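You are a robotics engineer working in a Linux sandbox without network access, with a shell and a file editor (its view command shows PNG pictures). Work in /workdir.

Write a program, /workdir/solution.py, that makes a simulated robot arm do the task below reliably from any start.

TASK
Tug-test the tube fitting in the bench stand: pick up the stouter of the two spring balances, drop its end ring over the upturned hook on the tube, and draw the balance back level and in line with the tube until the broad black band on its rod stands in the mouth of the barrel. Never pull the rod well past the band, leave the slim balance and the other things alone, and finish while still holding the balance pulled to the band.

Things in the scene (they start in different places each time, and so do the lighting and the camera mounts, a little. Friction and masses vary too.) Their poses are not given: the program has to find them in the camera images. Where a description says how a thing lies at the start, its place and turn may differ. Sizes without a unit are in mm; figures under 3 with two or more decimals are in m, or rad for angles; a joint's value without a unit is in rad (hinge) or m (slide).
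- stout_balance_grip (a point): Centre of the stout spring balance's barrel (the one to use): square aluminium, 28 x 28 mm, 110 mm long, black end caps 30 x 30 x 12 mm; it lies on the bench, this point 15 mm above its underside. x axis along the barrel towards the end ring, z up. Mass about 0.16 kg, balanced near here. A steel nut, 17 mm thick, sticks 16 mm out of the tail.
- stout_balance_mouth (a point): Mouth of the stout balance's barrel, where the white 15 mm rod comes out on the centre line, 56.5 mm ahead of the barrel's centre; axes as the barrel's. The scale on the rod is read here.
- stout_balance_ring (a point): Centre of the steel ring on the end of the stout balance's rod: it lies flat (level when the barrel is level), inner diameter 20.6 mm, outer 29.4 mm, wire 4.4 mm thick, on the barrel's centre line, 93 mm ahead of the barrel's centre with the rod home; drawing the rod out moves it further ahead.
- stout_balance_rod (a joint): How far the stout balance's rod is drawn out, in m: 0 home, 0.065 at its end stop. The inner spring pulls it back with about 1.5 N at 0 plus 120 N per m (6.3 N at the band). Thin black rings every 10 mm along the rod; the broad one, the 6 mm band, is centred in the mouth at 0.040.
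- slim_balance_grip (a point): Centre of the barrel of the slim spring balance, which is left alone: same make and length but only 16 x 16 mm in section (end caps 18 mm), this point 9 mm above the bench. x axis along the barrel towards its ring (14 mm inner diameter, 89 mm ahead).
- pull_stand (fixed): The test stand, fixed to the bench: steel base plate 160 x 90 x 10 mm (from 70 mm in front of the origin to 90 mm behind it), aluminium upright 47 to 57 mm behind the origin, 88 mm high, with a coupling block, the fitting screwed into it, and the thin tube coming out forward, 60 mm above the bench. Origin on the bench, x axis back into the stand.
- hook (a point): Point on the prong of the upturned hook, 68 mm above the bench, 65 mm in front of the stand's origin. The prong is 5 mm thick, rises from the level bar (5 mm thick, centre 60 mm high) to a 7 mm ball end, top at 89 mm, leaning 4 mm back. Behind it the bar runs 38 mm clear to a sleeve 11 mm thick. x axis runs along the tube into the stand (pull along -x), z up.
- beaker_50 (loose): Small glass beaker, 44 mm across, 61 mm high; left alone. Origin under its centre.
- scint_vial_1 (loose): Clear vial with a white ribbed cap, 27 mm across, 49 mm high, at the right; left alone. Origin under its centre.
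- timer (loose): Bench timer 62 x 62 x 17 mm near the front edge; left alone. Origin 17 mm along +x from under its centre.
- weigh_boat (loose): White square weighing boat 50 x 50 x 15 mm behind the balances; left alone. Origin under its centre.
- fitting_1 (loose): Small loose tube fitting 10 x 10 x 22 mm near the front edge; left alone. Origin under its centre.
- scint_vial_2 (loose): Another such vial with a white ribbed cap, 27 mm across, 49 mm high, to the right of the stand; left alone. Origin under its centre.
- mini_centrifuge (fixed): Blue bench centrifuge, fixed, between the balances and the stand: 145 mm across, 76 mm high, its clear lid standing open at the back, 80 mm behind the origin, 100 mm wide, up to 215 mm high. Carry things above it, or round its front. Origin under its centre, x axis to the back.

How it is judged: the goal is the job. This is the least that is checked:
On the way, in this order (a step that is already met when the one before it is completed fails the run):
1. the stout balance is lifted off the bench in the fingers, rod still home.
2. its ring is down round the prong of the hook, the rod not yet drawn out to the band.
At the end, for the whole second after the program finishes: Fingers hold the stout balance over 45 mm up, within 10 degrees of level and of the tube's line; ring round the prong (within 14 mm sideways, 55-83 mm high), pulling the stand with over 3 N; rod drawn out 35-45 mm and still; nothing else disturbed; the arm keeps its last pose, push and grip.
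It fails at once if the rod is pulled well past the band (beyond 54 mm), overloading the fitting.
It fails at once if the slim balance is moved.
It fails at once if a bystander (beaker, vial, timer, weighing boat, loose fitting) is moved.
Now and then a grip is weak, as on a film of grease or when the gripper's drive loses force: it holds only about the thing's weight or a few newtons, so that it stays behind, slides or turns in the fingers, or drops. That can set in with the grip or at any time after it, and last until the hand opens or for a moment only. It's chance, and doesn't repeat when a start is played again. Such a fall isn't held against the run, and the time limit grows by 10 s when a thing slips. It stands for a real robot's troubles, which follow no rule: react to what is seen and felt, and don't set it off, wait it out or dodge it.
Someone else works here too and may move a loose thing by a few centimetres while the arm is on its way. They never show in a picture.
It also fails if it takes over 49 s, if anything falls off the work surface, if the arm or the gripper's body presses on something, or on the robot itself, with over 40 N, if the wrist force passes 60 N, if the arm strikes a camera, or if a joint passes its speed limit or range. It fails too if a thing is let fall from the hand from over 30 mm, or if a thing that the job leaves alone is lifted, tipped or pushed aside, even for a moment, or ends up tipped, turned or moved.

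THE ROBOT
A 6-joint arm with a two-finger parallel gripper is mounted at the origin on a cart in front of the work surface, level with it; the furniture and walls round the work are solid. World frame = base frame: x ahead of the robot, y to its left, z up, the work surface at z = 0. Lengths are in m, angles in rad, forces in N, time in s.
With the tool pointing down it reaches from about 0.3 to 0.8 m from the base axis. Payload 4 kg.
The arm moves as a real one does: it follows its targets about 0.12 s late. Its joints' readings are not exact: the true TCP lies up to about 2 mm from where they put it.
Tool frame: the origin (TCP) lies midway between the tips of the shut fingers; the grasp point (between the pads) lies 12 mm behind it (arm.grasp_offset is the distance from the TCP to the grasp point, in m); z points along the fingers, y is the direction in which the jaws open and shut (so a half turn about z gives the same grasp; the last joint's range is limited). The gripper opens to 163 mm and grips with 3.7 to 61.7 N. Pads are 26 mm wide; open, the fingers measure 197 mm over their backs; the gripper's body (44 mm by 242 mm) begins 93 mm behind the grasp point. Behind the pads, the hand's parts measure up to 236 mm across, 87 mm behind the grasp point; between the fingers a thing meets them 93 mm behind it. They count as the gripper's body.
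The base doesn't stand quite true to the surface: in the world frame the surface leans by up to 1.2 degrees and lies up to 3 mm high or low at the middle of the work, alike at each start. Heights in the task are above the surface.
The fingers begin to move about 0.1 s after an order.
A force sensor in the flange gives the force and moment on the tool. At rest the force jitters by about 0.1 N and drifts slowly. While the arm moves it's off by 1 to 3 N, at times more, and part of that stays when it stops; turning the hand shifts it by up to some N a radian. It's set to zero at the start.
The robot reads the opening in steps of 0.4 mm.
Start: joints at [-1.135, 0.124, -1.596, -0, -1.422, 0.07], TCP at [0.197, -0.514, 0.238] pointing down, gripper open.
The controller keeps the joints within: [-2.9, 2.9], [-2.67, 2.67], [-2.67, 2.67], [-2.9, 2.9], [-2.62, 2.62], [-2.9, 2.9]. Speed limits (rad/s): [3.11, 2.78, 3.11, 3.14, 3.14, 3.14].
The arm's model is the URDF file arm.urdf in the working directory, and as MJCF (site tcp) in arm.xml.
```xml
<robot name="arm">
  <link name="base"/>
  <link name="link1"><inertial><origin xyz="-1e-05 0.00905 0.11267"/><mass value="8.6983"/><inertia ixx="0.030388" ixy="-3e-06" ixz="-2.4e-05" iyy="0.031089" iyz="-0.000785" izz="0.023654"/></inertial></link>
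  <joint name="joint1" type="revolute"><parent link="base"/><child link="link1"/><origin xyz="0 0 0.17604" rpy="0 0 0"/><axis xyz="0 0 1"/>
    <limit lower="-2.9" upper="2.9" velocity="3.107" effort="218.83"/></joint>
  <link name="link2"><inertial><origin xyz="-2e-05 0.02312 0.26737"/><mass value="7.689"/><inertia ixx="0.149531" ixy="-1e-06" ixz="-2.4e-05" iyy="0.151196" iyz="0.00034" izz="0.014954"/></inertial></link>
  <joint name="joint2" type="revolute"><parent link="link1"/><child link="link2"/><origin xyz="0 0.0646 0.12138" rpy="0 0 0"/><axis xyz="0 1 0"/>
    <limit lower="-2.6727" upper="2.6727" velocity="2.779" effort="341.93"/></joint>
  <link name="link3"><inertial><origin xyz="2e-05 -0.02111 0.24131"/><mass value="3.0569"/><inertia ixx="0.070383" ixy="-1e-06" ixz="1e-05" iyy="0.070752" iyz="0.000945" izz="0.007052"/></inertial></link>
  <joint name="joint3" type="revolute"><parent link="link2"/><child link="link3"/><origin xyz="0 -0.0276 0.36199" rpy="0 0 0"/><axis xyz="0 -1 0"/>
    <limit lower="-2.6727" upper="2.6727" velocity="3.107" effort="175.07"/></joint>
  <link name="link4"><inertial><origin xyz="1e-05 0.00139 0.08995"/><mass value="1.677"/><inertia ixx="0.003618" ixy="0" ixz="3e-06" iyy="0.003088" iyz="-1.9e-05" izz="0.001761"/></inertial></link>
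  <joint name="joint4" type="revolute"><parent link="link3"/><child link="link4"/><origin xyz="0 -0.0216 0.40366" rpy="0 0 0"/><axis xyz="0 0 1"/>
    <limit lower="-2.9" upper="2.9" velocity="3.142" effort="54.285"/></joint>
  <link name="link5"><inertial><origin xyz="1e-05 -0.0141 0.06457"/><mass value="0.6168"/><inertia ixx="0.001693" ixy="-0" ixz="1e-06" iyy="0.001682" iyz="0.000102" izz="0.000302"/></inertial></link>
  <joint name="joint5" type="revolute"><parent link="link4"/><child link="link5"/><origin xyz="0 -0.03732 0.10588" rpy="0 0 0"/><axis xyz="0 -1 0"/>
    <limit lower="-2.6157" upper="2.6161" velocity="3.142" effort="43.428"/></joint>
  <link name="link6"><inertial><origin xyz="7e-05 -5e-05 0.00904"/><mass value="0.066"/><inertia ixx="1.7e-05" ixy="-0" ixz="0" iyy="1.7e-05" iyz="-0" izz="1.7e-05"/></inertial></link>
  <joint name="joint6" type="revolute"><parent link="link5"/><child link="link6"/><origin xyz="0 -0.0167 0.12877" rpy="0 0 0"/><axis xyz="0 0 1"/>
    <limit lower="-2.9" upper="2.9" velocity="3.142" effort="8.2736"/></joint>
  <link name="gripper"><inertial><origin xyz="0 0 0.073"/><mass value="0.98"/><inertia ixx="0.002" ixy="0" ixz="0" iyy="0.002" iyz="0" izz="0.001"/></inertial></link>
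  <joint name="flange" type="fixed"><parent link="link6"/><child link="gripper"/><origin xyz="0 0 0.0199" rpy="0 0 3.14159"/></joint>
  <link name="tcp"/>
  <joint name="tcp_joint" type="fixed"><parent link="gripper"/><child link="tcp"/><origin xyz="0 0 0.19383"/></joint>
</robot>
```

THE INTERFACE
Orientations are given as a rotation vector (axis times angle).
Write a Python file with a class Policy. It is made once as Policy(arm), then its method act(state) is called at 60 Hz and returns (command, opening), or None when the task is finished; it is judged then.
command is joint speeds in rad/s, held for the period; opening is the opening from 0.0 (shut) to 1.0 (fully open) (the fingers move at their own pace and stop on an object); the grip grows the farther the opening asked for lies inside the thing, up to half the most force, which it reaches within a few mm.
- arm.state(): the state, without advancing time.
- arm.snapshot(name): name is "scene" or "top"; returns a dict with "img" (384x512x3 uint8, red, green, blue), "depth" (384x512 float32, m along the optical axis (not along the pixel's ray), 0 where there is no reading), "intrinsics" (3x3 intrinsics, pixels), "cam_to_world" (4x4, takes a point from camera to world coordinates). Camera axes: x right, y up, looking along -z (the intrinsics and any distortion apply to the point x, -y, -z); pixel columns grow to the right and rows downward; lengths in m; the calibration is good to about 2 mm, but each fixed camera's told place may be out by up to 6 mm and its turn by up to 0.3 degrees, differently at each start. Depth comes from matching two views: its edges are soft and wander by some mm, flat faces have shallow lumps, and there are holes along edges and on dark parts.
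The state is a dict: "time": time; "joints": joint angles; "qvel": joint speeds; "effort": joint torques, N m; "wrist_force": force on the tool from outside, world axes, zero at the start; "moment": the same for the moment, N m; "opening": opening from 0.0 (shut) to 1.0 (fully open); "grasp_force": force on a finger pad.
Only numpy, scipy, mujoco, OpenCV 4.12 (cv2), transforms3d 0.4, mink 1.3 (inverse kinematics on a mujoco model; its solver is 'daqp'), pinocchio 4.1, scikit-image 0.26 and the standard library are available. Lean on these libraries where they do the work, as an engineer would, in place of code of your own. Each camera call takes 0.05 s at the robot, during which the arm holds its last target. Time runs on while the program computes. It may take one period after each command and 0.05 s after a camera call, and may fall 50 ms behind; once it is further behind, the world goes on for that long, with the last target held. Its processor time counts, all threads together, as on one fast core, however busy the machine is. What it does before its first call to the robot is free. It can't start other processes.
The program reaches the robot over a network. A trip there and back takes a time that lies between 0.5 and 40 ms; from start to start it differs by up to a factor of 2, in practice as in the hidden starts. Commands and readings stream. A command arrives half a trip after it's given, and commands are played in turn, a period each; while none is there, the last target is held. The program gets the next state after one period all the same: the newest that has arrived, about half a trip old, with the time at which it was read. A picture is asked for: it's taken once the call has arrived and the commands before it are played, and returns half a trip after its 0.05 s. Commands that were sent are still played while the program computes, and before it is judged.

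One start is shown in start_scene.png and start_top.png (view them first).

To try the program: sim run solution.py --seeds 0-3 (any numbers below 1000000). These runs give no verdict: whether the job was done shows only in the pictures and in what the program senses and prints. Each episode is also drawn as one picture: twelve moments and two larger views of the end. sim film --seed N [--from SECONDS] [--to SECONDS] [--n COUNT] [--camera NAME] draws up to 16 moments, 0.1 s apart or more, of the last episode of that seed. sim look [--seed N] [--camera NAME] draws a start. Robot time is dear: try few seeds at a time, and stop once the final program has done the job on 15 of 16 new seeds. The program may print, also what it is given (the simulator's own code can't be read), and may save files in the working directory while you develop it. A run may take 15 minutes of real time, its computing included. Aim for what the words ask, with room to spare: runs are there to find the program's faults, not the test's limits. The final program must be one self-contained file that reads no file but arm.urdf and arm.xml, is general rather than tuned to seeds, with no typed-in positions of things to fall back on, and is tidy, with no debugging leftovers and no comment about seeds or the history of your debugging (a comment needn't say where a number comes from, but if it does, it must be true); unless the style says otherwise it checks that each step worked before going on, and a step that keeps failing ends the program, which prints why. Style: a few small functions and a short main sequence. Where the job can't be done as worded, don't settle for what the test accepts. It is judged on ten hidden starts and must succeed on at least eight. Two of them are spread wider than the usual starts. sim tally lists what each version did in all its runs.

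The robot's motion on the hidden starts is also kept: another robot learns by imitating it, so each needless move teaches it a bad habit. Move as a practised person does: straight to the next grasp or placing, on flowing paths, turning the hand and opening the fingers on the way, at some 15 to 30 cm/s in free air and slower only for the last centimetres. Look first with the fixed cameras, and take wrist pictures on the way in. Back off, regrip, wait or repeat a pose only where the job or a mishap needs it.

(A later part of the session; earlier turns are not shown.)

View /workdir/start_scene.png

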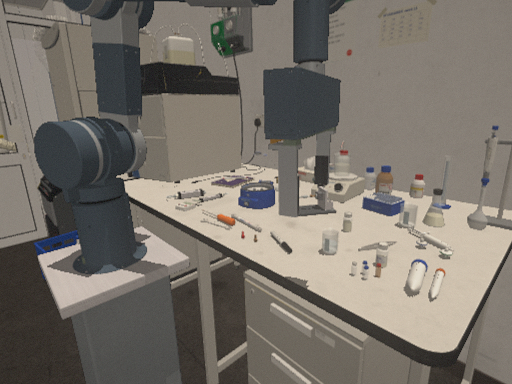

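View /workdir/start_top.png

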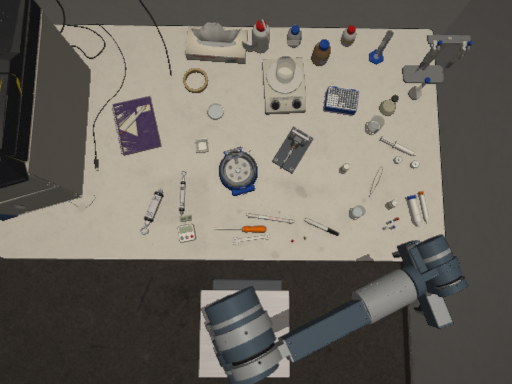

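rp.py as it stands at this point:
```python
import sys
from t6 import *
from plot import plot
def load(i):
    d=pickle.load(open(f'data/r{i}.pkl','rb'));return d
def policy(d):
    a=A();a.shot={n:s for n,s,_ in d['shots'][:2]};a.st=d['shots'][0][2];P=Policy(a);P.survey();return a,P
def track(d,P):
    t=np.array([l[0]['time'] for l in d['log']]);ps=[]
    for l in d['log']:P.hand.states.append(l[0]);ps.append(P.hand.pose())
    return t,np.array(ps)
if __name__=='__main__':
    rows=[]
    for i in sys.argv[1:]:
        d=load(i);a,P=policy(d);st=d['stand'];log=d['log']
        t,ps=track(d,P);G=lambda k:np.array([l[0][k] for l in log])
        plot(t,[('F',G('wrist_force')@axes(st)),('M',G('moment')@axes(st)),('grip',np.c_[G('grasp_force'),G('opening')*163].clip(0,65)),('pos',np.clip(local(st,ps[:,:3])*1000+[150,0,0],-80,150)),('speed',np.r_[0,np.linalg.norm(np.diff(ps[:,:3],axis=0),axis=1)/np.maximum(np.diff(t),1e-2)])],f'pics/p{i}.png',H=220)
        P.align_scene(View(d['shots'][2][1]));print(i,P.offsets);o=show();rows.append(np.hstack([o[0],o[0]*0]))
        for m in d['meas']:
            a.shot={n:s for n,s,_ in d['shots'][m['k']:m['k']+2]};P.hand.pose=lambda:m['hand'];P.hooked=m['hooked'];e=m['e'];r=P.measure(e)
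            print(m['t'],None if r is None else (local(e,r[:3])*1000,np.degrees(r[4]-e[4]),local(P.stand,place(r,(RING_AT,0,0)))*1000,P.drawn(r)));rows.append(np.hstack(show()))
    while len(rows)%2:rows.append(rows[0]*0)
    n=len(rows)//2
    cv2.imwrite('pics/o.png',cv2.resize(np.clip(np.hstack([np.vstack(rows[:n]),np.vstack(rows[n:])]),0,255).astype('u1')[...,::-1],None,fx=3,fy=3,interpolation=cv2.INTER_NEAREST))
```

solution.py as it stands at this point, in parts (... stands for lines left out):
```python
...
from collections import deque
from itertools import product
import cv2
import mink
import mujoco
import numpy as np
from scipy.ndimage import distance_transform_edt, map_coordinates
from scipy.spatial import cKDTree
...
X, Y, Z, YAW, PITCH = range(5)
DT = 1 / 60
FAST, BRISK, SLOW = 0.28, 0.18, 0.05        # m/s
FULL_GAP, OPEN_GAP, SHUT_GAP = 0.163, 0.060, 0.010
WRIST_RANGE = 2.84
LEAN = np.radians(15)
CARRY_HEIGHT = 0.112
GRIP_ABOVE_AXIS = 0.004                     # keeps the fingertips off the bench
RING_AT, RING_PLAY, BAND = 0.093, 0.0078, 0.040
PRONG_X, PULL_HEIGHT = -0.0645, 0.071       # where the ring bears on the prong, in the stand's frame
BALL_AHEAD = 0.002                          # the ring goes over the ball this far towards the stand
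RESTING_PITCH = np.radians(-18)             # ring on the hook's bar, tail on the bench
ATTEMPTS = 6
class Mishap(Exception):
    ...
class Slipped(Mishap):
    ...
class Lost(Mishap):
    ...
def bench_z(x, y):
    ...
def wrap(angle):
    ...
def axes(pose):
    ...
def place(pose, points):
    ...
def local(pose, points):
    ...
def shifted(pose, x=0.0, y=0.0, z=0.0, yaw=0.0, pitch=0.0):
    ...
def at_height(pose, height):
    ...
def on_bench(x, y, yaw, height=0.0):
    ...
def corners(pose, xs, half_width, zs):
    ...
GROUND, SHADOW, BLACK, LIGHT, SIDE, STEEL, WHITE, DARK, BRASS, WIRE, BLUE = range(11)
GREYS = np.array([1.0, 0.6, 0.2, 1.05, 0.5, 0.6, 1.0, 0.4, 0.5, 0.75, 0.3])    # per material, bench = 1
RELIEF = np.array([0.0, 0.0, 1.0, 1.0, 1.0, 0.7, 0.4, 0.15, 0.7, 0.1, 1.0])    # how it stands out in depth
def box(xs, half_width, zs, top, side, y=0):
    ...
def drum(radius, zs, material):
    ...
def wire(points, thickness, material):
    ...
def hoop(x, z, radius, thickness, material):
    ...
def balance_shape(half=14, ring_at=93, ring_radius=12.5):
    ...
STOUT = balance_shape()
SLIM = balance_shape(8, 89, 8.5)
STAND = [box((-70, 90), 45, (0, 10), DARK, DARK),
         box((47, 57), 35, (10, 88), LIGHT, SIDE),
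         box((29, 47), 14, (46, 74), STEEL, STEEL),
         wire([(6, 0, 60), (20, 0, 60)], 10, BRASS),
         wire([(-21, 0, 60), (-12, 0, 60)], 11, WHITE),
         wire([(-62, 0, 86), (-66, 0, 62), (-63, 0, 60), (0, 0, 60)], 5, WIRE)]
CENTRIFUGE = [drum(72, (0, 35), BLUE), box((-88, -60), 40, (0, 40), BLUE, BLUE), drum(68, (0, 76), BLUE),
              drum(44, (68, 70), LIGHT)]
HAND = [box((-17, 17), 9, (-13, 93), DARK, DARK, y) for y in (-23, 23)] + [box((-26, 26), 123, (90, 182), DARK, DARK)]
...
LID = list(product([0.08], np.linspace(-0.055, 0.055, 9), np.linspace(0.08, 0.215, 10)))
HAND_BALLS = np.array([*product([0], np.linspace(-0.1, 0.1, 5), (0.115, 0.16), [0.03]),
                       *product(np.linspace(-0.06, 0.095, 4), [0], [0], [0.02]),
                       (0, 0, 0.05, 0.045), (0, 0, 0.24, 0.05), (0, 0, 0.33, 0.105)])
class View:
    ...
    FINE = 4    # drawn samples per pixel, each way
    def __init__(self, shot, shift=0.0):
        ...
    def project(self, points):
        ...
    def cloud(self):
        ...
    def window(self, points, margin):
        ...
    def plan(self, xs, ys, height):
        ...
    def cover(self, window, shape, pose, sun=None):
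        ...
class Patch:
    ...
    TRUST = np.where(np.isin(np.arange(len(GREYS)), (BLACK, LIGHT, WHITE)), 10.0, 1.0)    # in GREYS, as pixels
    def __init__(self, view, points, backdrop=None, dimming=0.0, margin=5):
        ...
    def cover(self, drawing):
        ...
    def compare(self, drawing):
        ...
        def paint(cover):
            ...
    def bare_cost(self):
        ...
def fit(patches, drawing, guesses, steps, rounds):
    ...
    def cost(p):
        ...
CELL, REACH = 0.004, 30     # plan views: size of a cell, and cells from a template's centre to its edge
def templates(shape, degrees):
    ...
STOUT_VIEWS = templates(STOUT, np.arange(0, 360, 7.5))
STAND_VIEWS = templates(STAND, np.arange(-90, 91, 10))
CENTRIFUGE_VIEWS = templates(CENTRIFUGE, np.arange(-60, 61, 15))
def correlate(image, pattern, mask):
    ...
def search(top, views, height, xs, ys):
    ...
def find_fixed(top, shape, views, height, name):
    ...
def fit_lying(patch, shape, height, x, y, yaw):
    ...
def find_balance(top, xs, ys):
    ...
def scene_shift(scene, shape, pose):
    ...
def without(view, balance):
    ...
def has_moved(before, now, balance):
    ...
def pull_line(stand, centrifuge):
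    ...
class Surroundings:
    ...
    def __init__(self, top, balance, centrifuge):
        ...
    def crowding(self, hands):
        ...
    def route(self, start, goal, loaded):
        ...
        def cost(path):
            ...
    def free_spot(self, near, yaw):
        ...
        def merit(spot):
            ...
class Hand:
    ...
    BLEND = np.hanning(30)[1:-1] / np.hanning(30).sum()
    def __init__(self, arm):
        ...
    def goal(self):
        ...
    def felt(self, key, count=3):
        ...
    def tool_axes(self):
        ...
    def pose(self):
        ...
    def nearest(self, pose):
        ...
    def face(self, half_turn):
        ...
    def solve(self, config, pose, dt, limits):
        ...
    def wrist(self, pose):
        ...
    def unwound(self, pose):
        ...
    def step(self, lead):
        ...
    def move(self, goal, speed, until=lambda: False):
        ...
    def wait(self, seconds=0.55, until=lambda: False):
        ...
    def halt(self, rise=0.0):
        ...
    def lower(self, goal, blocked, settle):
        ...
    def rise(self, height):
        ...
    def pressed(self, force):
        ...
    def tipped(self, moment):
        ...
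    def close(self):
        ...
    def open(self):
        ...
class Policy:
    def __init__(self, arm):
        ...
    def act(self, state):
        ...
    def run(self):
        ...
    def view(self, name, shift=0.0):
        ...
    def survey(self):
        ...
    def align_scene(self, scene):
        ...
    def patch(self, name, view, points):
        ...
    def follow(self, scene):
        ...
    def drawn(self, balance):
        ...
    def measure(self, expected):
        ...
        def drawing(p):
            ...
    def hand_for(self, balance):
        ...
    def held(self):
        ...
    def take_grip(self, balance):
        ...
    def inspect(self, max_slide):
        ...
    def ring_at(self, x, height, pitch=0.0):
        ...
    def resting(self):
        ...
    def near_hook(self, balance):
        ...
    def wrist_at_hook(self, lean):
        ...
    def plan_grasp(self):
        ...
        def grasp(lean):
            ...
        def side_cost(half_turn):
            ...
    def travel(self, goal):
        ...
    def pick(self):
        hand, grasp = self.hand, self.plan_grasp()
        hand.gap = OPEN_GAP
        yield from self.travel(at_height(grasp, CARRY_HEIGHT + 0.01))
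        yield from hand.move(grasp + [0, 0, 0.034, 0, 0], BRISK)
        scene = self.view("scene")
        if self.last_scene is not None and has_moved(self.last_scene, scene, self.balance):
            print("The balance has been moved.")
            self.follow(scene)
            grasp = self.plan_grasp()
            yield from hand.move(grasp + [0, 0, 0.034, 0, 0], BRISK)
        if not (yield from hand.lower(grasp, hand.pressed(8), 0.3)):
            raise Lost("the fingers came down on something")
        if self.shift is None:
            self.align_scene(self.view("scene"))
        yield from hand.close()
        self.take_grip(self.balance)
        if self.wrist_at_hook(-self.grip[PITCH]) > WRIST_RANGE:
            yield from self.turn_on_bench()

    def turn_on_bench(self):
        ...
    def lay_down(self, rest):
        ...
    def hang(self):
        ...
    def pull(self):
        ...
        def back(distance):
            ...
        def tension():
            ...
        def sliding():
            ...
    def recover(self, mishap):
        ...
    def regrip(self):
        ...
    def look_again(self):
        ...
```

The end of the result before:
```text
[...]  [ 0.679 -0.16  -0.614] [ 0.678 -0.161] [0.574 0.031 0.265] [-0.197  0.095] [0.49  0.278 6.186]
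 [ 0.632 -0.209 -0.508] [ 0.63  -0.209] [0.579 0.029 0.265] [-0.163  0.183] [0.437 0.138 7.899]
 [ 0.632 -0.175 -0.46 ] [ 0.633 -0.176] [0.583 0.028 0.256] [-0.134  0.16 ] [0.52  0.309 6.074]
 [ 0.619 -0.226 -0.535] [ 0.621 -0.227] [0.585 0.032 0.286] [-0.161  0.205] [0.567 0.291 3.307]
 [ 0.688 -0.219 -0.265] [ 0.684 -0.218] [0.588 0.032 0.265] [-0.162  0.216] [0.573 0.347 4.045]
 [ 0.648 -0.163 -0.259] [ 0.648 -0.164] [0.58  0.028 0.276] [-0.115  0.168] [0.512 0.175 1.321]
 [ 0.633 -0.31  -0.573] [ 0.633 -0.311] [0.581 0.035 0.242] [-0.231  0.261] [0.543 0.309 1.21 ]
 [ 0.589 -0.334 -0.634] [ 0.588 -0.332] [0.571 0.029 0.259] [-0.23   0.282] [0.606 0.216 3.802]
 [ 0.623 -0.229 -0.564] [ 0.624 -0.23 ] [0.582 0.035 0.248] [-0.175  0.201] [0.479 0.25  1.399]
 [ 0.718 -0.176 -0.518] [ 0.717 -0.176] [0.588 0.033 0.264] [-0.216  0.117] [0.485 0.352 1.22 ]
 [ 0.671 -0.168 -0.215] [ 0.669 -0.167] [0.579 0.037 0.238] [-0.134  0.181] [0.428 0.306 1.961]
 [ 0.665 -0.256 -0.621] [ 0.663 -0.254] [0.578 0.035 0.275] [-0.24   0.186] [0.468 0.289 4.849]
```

```bash
cd /workdir; python3 - <<'E'
s=open('solution.py').read()
s=s.replace('''        if self.shift is None:
            self.align_scene(self.view("scene"))
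''','''        if self.shift is None:
            hand.gap = SHUT_GAP
            yield from hand.wait(DT)
            self.align_scene(self.view("scene"))    # while the fingers close
''')
open('solution.py','w').write(s)
s=open('rp.py').read().replace("P.offsets","P.shift").replace("P.align_scene(View(d['shots'][2][1]))","P.align_scene(View(d['shots'][d['meas'][0]['k']-1][1]))");open('rp.py','w').write(s)
E
cat > t8.py <<'E'
from rp import *
rows=[]
for i,truth in ((727961,(.531,.402)),(727998,(.403,.408))):
    d=load(i);a,P=policy(d);n,s,st=d['shots'][2];P.hand.states.append(st)
    top=dict(d['shots'][0][1]);top['depth']=top['depth']*0+.5;a.shot={'top':top};t=time.time();b=P.balance
    P.follow(View(s));print(b,P.balance,truth,time.time()-t);rows.append(show()[0])
cv2.imwrite('pics/o.png',cv2.resize(np.clip(np.vstack(rows),0,255).astype('u1')[...,::-1],None,fx=6,fy=6,interpolation=cv2.INTER_NEAREST))
E
python3 t8.py;  cat solution.py rec.py > dev.py; sim run dev.py --seeds 2-4
```

```text
[ 0.514  0.411  0.018  5.099 -0.005] [ 0.528  0.397  0.018  5.076 -0.005] (0.531, 0.402) 0.47520995140075684
    cost [(331, 612), (0, 0)]
[ 0.416  0.387  0.016  5.494 -0.011] [ 0.399  0.4    0.016  5.575 -0.012] (0.403, 0.408) 0.5022423267364502
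    cost [(716, 1202), (0, 0)]
seed 2: ran (14.41 s, 1.22 s of it while the program computed)
  peaks (forces smoothed over 0.04 s; joint_speed as a share of its limit): {'wrist_N': 6.7, 'joint_speed': 0.34}; upsets: ['stout_balance was moved 19 mm at 3.9 s']
  printed:
      t=0.0 id 940052 bal [ 0.514  0.411  0.018  5.099 -0.005] stand [ 0.57  -0.195  0.003 -0.605 -0.014] lean -10 half 0.0 wrist 2.08 crowd 0.0
    The balance has been moved.
      t=4.5 id 940052 bal [ 0.532  0.401  0.018  5.101 -0.005] stand [ 0.57  -0.195  0.003 -0.605 -0.014] lean -10 half 0.0 wrist 2.05 crowd 0.0
      t=9.3 measure (array([0.1, 4.4, 0.5]), 'pitch', -0.2, 'ring', array([-60.8,   4.6, 123.5]), 'drawn', -11.8)
      t=12.7 measure (array([-0.4,  0.4,  1.1]), 'pitch', 0.4, 'ring', array([-113.6,    0.9,   72.3]), 'drawn', 41.3)
    Holding the rod 41.3 mm out with 6.6 N.
seed 3: ran (14.43 s, 1.29 s of it while the program computed)
  peaks (forces smoothed over 0.04 s; joint_speed as a share of its limit): {'wrist_N': 7.6, 'joint_speed': 0.39}; upsets: ['stout_balance was moved 25 mm at 3.4 s']
  printed:
      t=0.0 id 939895 bal [ 0.416  0.387  0.016  5.494 -0.011] stand [ 0.567 -0.219  0.003 -0.36  -0.016] lean -16 half 0.0 wrist 1.94 crowd 0.0
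    The balance has been moved.
      t=4.3 id 939895 bal [ 0.403  0.407  0.016  5.527 -0.012] stand [ 0.567 -0.219  0.003 -0.36  -0.016] lean -16 half 0.0 wrist 1.94 crowd 0.0
      t=9.3 measure (array([-4.2, -5.4, -0.6]), 'pitch', 0.7, 'ring', array([-67.4,  -6. , 111.7]), 'drawn', -5.0)
      t=12.7 measure (array([ 1. , -0.2, -0.6]), 'pitch', -0.7, 'ring', array([-111.7,    0. ,   72.6]), 'drawn', 39.4)
    Holding the rod 39.4 mm out with 6.2 N.
seed 4: ran (13.09 s, 0.83 s of it while the program computed)
  peaks (forces smoothed over 0.04 s; joint_speed as a share of its limit): {'wrist_N': 7.43, 'joint_speed': 0.27}
  printed:
    The centrifuge is in the fingers' way: pulling 4.5 deg off the tube's line.
      t=0.0 id 939923 bal [ 0.49   0.279  0.017  6.192 -0.018] stand [ 0.679 -0.16   0.005 -0.614 -0.014] lean -16 half 0.0 wrist 1.0 crowd 0.0
      t=8.0 measure (array([-1.2, -4.2,  0.1]), 'pitch', -0.0, 'ring', array([-65.1,  -4.1, 112.3]), 'drawn', -6.9)
      t=11.4 measure (array([ 0.4, -0. , -0.4]), 'pitch', 0.4, 'ring', array([-111. ,   -3.2,   71. ]), 'drawn', 38.8)
    Holding the rod 38.8 mm out with 6.1 N.
seed 2 drawn, picture: /workdir/pics/film_25_2.png
seed 3 drawn, picture: /workdir/pics/film_25_3.png
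seed 4 drawn, picture: /workdir/pics/film_25_4.png
3 run
```

View /workdir/pics/film_25_4.png

```bash
cd /workdir; python3 rp.py 940052 939895 939923 | grep -v array
```

View /workdir/pics/p940052.png

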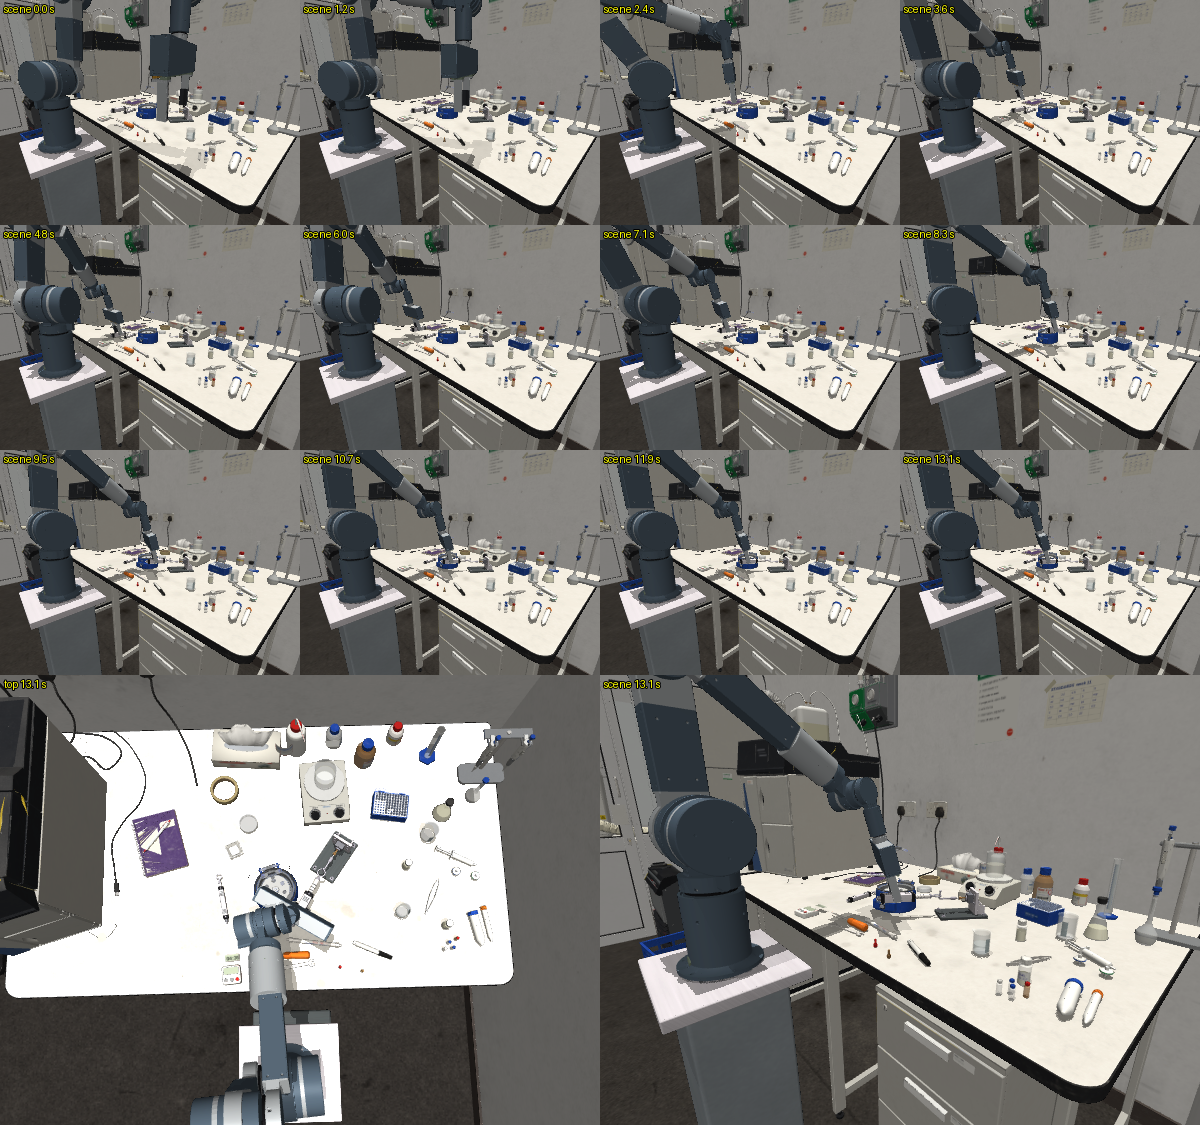

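```text
940052 [ 0.005 -0.004  0.002]
    cost [(1494, 3737)]
    cost [(82, 466), (188, 296)]
    cost [(195, 736), (216, 327)]
939895 [ 0.004 -0.004 -0.001]
    cost [(1738, 4340)]
    cost [(179, 444), (72, 111)]
    cost [(912, 1562), (48, 96)]
The centrifuge is in the fingers' way: pulling 4.5 deg off the tube's line.
939923 [-0.002  0.001 -0.001]
    cost [(1818, 3715)]
    cost [(82, 277), (135, 231)]
    cost [(282, 557), (93, 169)]
```

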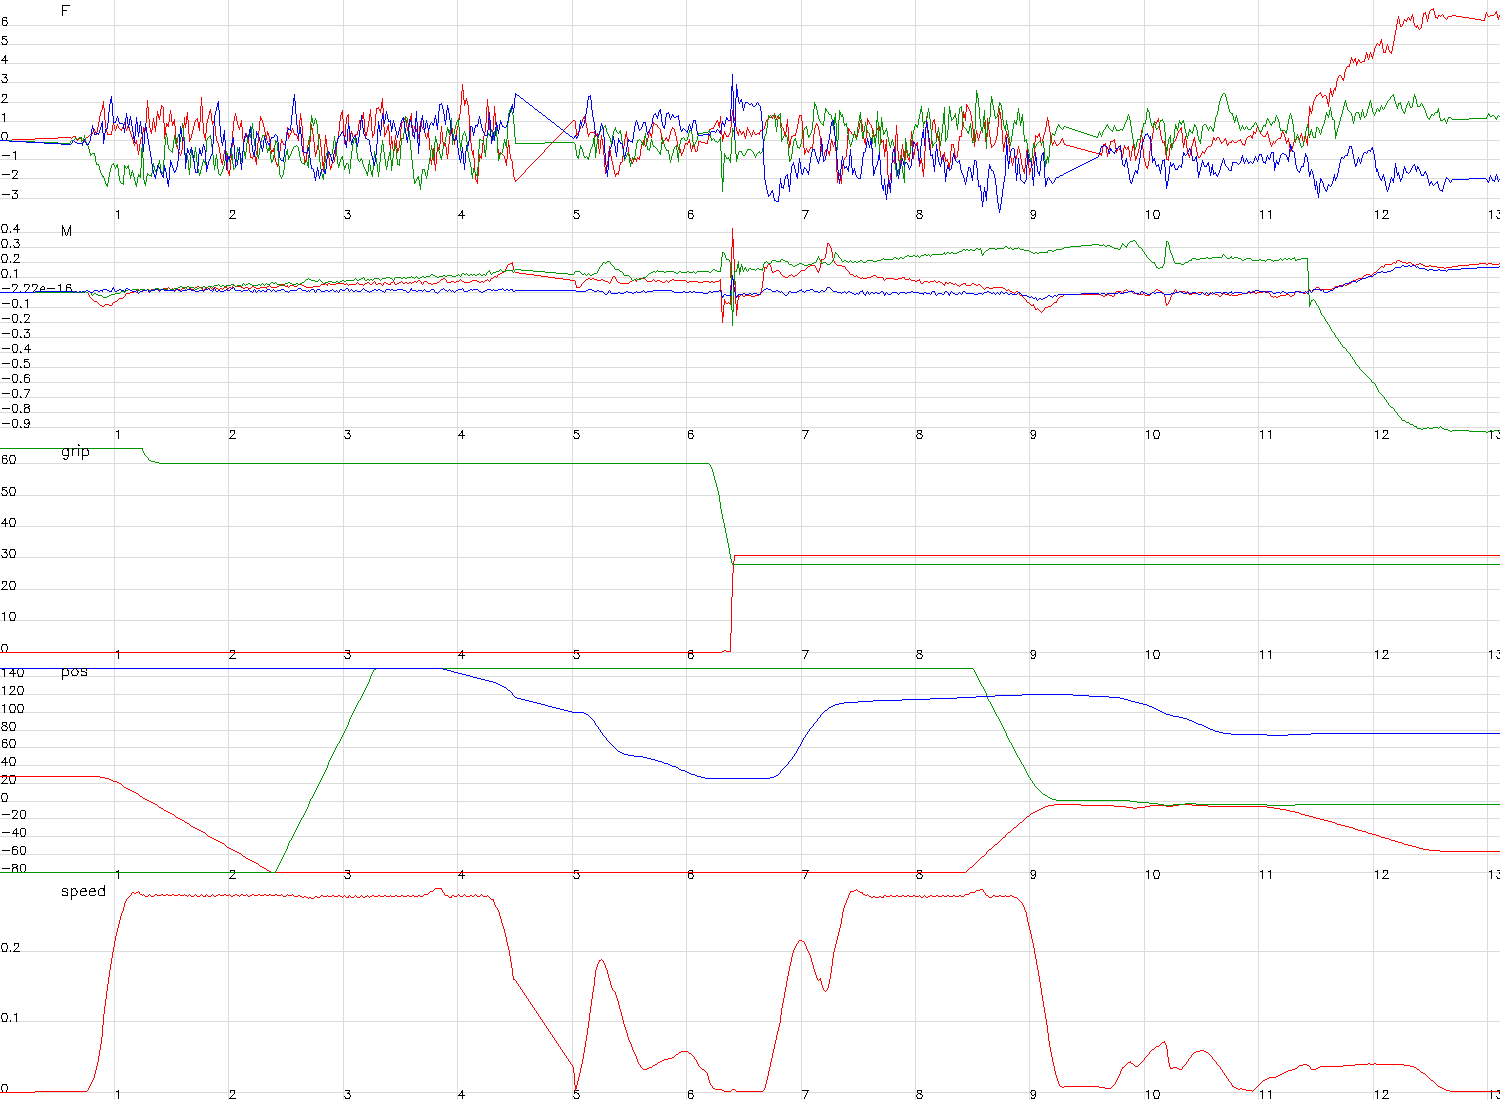

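```bash
cd /workdir; sim run dev.py --seeds 6-13 | grep -v drawn,
```

```text
seed 6: ran (13.22 s, 0.91 s of it while the program computed)
  peaks (forces smoothed over 0.04 s; joint_speed as a share of its limit): {'wrist_N': 6.8, 'joint_speed': 0.27}
  printed:
      t=0.0 id 993743 bal [ 0.52   0.308  0.018  6.058 -0.017] stand [ 0.632 -0.175  0.004 -0.46  -0.015] lean -16 half 0.0 wrist 1.16 crowd 0.0
      t=8.1 measure (array([ 1. , -2.8, -0.4]), 'pitch', 0.7, 'ring', array([-62.5,  -1.8, 111.3]), 'drawn', -9.8)
      t=11.5 measure (array([ 1.7,  1.1, -0.1]), 'pitch', -0.7, 'ring', array([-111. ,    1.3,   72.8]), 'drawn', 38.7)
    Holding the rod 38.7 mm out with 6.5 N.
seed 7: ran (14.87 s, 0.72 s of it while the program computed)
  peaks (forces smoothed over 0.04 s; joint_speed as a share of its limit): {'wrist_N': 6.94, 'joint_speed': 0.7}
  printed:
      t=0.0 id 993803 bal [0.567 0.292 0.019 3.306 0.018] stand [ 0.619 -0.226  0.004 -0.535 -0.014] lean -14 half 0.0 wrist -2.84 crowd 0.0
      t=9.8 measure (array([6.4, 1.1, 1.7]), 'pitch', 0.4, 'ring', array([-55.9,   1.6, 115.6]), 'drawn', -16.4)
      t=13.2 measure (array([ 0.1,  0.7, -0.1]), 'pitch', 0.6, 'ring', array([-112.6,    0.9,   70.8]), 'drawn', 40.3)
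    Holding the rod 40.3 mm out with 6.5 N.
seed 8: ran (12.79 s, 0.72 s of it while the program computed)
  peaks (forces smoothed over 0.04 s; joint_speed as a share of its limit): {'wrist_N': 6.69, 'joint_speed': 0.46}; upsets: ['stout_balance was moved 16 mm at 3.1 s']
  printed:
      t=0.0 id 993771 bal [ 0.512  0.174  0.018  1.322 -0.006] stand [ 0.648 -0.163  0.004 -0.259 -0.017] lean 0 half 0.0 wrist -0.93 crowd 0.0
      t=7.4 measure (array([16.7, -6.3,  0.5]), 'pitch', 0.1, 'ring', array([-49.6,  -2.4, 139.9]), 'drawn', -25.4)
      t=11.1 measure (array([0.1, 0.6, 0.5]), 'pitch', 1.7, 'ring', array([-113.3,    0.7,   69.5]), 'drawn', 40.9)
    Holding the rod 40.9 mm out with 6.0 N.
seed 9: ran (20.79 s, 1.1 s of it while the program computed)
  peaks (forces smoothed over 0.04 s; joint_speed as a share of its limit): {'wrist_N': 8.44, 'joint_speed': 0.63}; upsets: ['stout_balance was moved 22 mm at 3.7 s']
  printed:
      t=0.0 id 993779 bal [0.574 0.348 0.019 4.047 0.013] stand [ 0.688 -0.219  0.005 -0.265 -0.017] lean -14 half 3.141592653589793 wrist -0.25 crowd 0.0
    The balance has been moved.
      t=4.3 id 993779 bal [0.553 0.337 0.019 4.041 0.013] stand [ 0.688 -0.219  0.005 -0.265 -0.017] lean -14 half 3.141592653589793 wrist -0.24 crowd 0.0
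      t=8.8 id 993779 bal [ 0.591  0.281  0.019  4.841 -0.   ] stand [ 0.688 -0.219  0.005 -0.265 -0.017] lean -15 half 0.0 wrist 2.16 crowd 0.0
      t=15.7 measure (array([10.7,  4.4,  1.4]), 'pitch', 0.8, 'ring', array([-52.2,   6.2, 114.4]), 'drawn', -20.2)
      t=19.1 measure (array([-1.3, -1. ,  0.1]), 'pitch', 1.0, 'ring', array([-112.8,   -1.5,   70.6]), 'drawn', 40.5)
    Holding the rod 40.5 mm out with 6.6 N.
seed 10: ran (13.63 s, 0.76 s of it while the program computed)
  peaks (forces smoothed over 0.04 s; joint_speed as a share of its limit): {'wrist_N': 7.28, 'joint_speed': 0.23}
  printed:
      t=0.0 id 1018440 bal [ 0.543  0.309  0.018  1.208 -0.008] stand [ 0.633 -0.31   0.004 -0.573 -0.014] lean -15 half 0.0 wrist -0.88 crowd 0.0
      t=8.6 measure (array([-7.5,  3. ,  0.4]), 'pitch', 0.7, 'ring', array([-71.3,   4.9, 112.4]), 'drawn', -1.0)
      t=11.9 measure (array([ 0.9,  1.7, -1.9]), 'pitch', -0.7, 'ring', array([-111.4,    1.8,   71.3]), 'drawn', 39.0)
    Holding the rod 39.0 mm out with 6.9 N.
seed 11: ran (14.51 s, 0.97 s of it while the program computed)
  peaks (forces smoothed over 0.04 s; joint_speed as a share of its limit): {'wrist_N': 7.6, 'joint_speed': 0.59}
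  printed:
      t=0.0 id 1021076 bal [0.606 0.216 0.019 3.804 0.015] stand [ 0.589 -0.334  0.003 -0.634 -0.013] lean -14 half 3.141592653589793 wrist -0.21 crowd 0.0
      t=9.3 measure (array([-17. ,  -6.9,   1.3]), 'pitch', 0.7, 'ring', array([-79.9,  -5.9, 114.7]), 'drawn', 7.6)
      t=12.8 measure (array([ 0.3, -0.3,  0.1]), 'pitch', 1.0, 'ring', array([-111.1,    0.2,   70.6]), 'drawn', 38.8)
    Holding the rod 38.8 mm out with 6.6 N.
seed 12: ran (12.8 s, 0.74 s of it while the program computed)
  peaks (forces smoothed over 0.04 s; joint_speed as a share of its limit): {'wrist_N': 6.8, 'joint_speed': 0.37}
  printed:
      t=0.0 id 1023009 bal [ 0.479  0.251  0.017  1.399 -0.005] stand [ 0.623 -0.229  0.004 -0.564 -0.014] lean -15 half 0.0 wrist -1.18 crowd 0.0
      t=7.7 measure (array([-7.1,  1.6,  0.1]), 'pitch', -0.5, 'ring', array([-70.8,   4.1, 113.9]), 'drawn', -1.5)
      t=11.1 measure (array([ 0.6,  1.5, -0.6]), 'pitch', 0.1, 'ring', array([-112.6,    1.8,   71.2]), 'drawn', 40.3)
    Holding the rod 40.3 mm out with 6.3 N.
seed 13: ran (23.1 s, 1.27 s of it while the program computed)
  peaks (forces smoothed over 0.04 s; joint_speed as a share of its limit): {'wrist_N': 9.46, 'joint_speed': 0.27}; upsets: ['stout_balance was moved 32 mm at 3.3 s']
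  printed:
      t=0.0 id 1037069 bal [ 0.485  0.351  0.017  1.222 -0.008] stand [ 0.718 -0.176  0.006 -0.518 -0.015] lean -15 half 0.0 wrist -0.77 crowd 0.0
      t=8.6 measure None
    Mishap: the balance is not seen in the fingers.
      t=13.1 id 1037069 bal [ 0.519 -0.17   0.017  5.682 -0.014] stand [ 0.718 -0.176  0.006 -0.518 -0.015] lean -16 half 0.0 wrist 0.56 crowd 0.0
      t=18.0 measure (array([0.2, 3.1, 1.5]), 'pitch', -0.6, 'ring', array([-63.,   3., 114.]), 'drawn', -9.3)
      t=21.4 measure (array([ 0. , -0.6,  0.5]), 'pitch', 1.5, 'ring', array([-114.2,   -0.2,   70. ]), 'drawn', 41.9)
    Holding the rod 41.9 mm out with 6.9 N.
8 run
```

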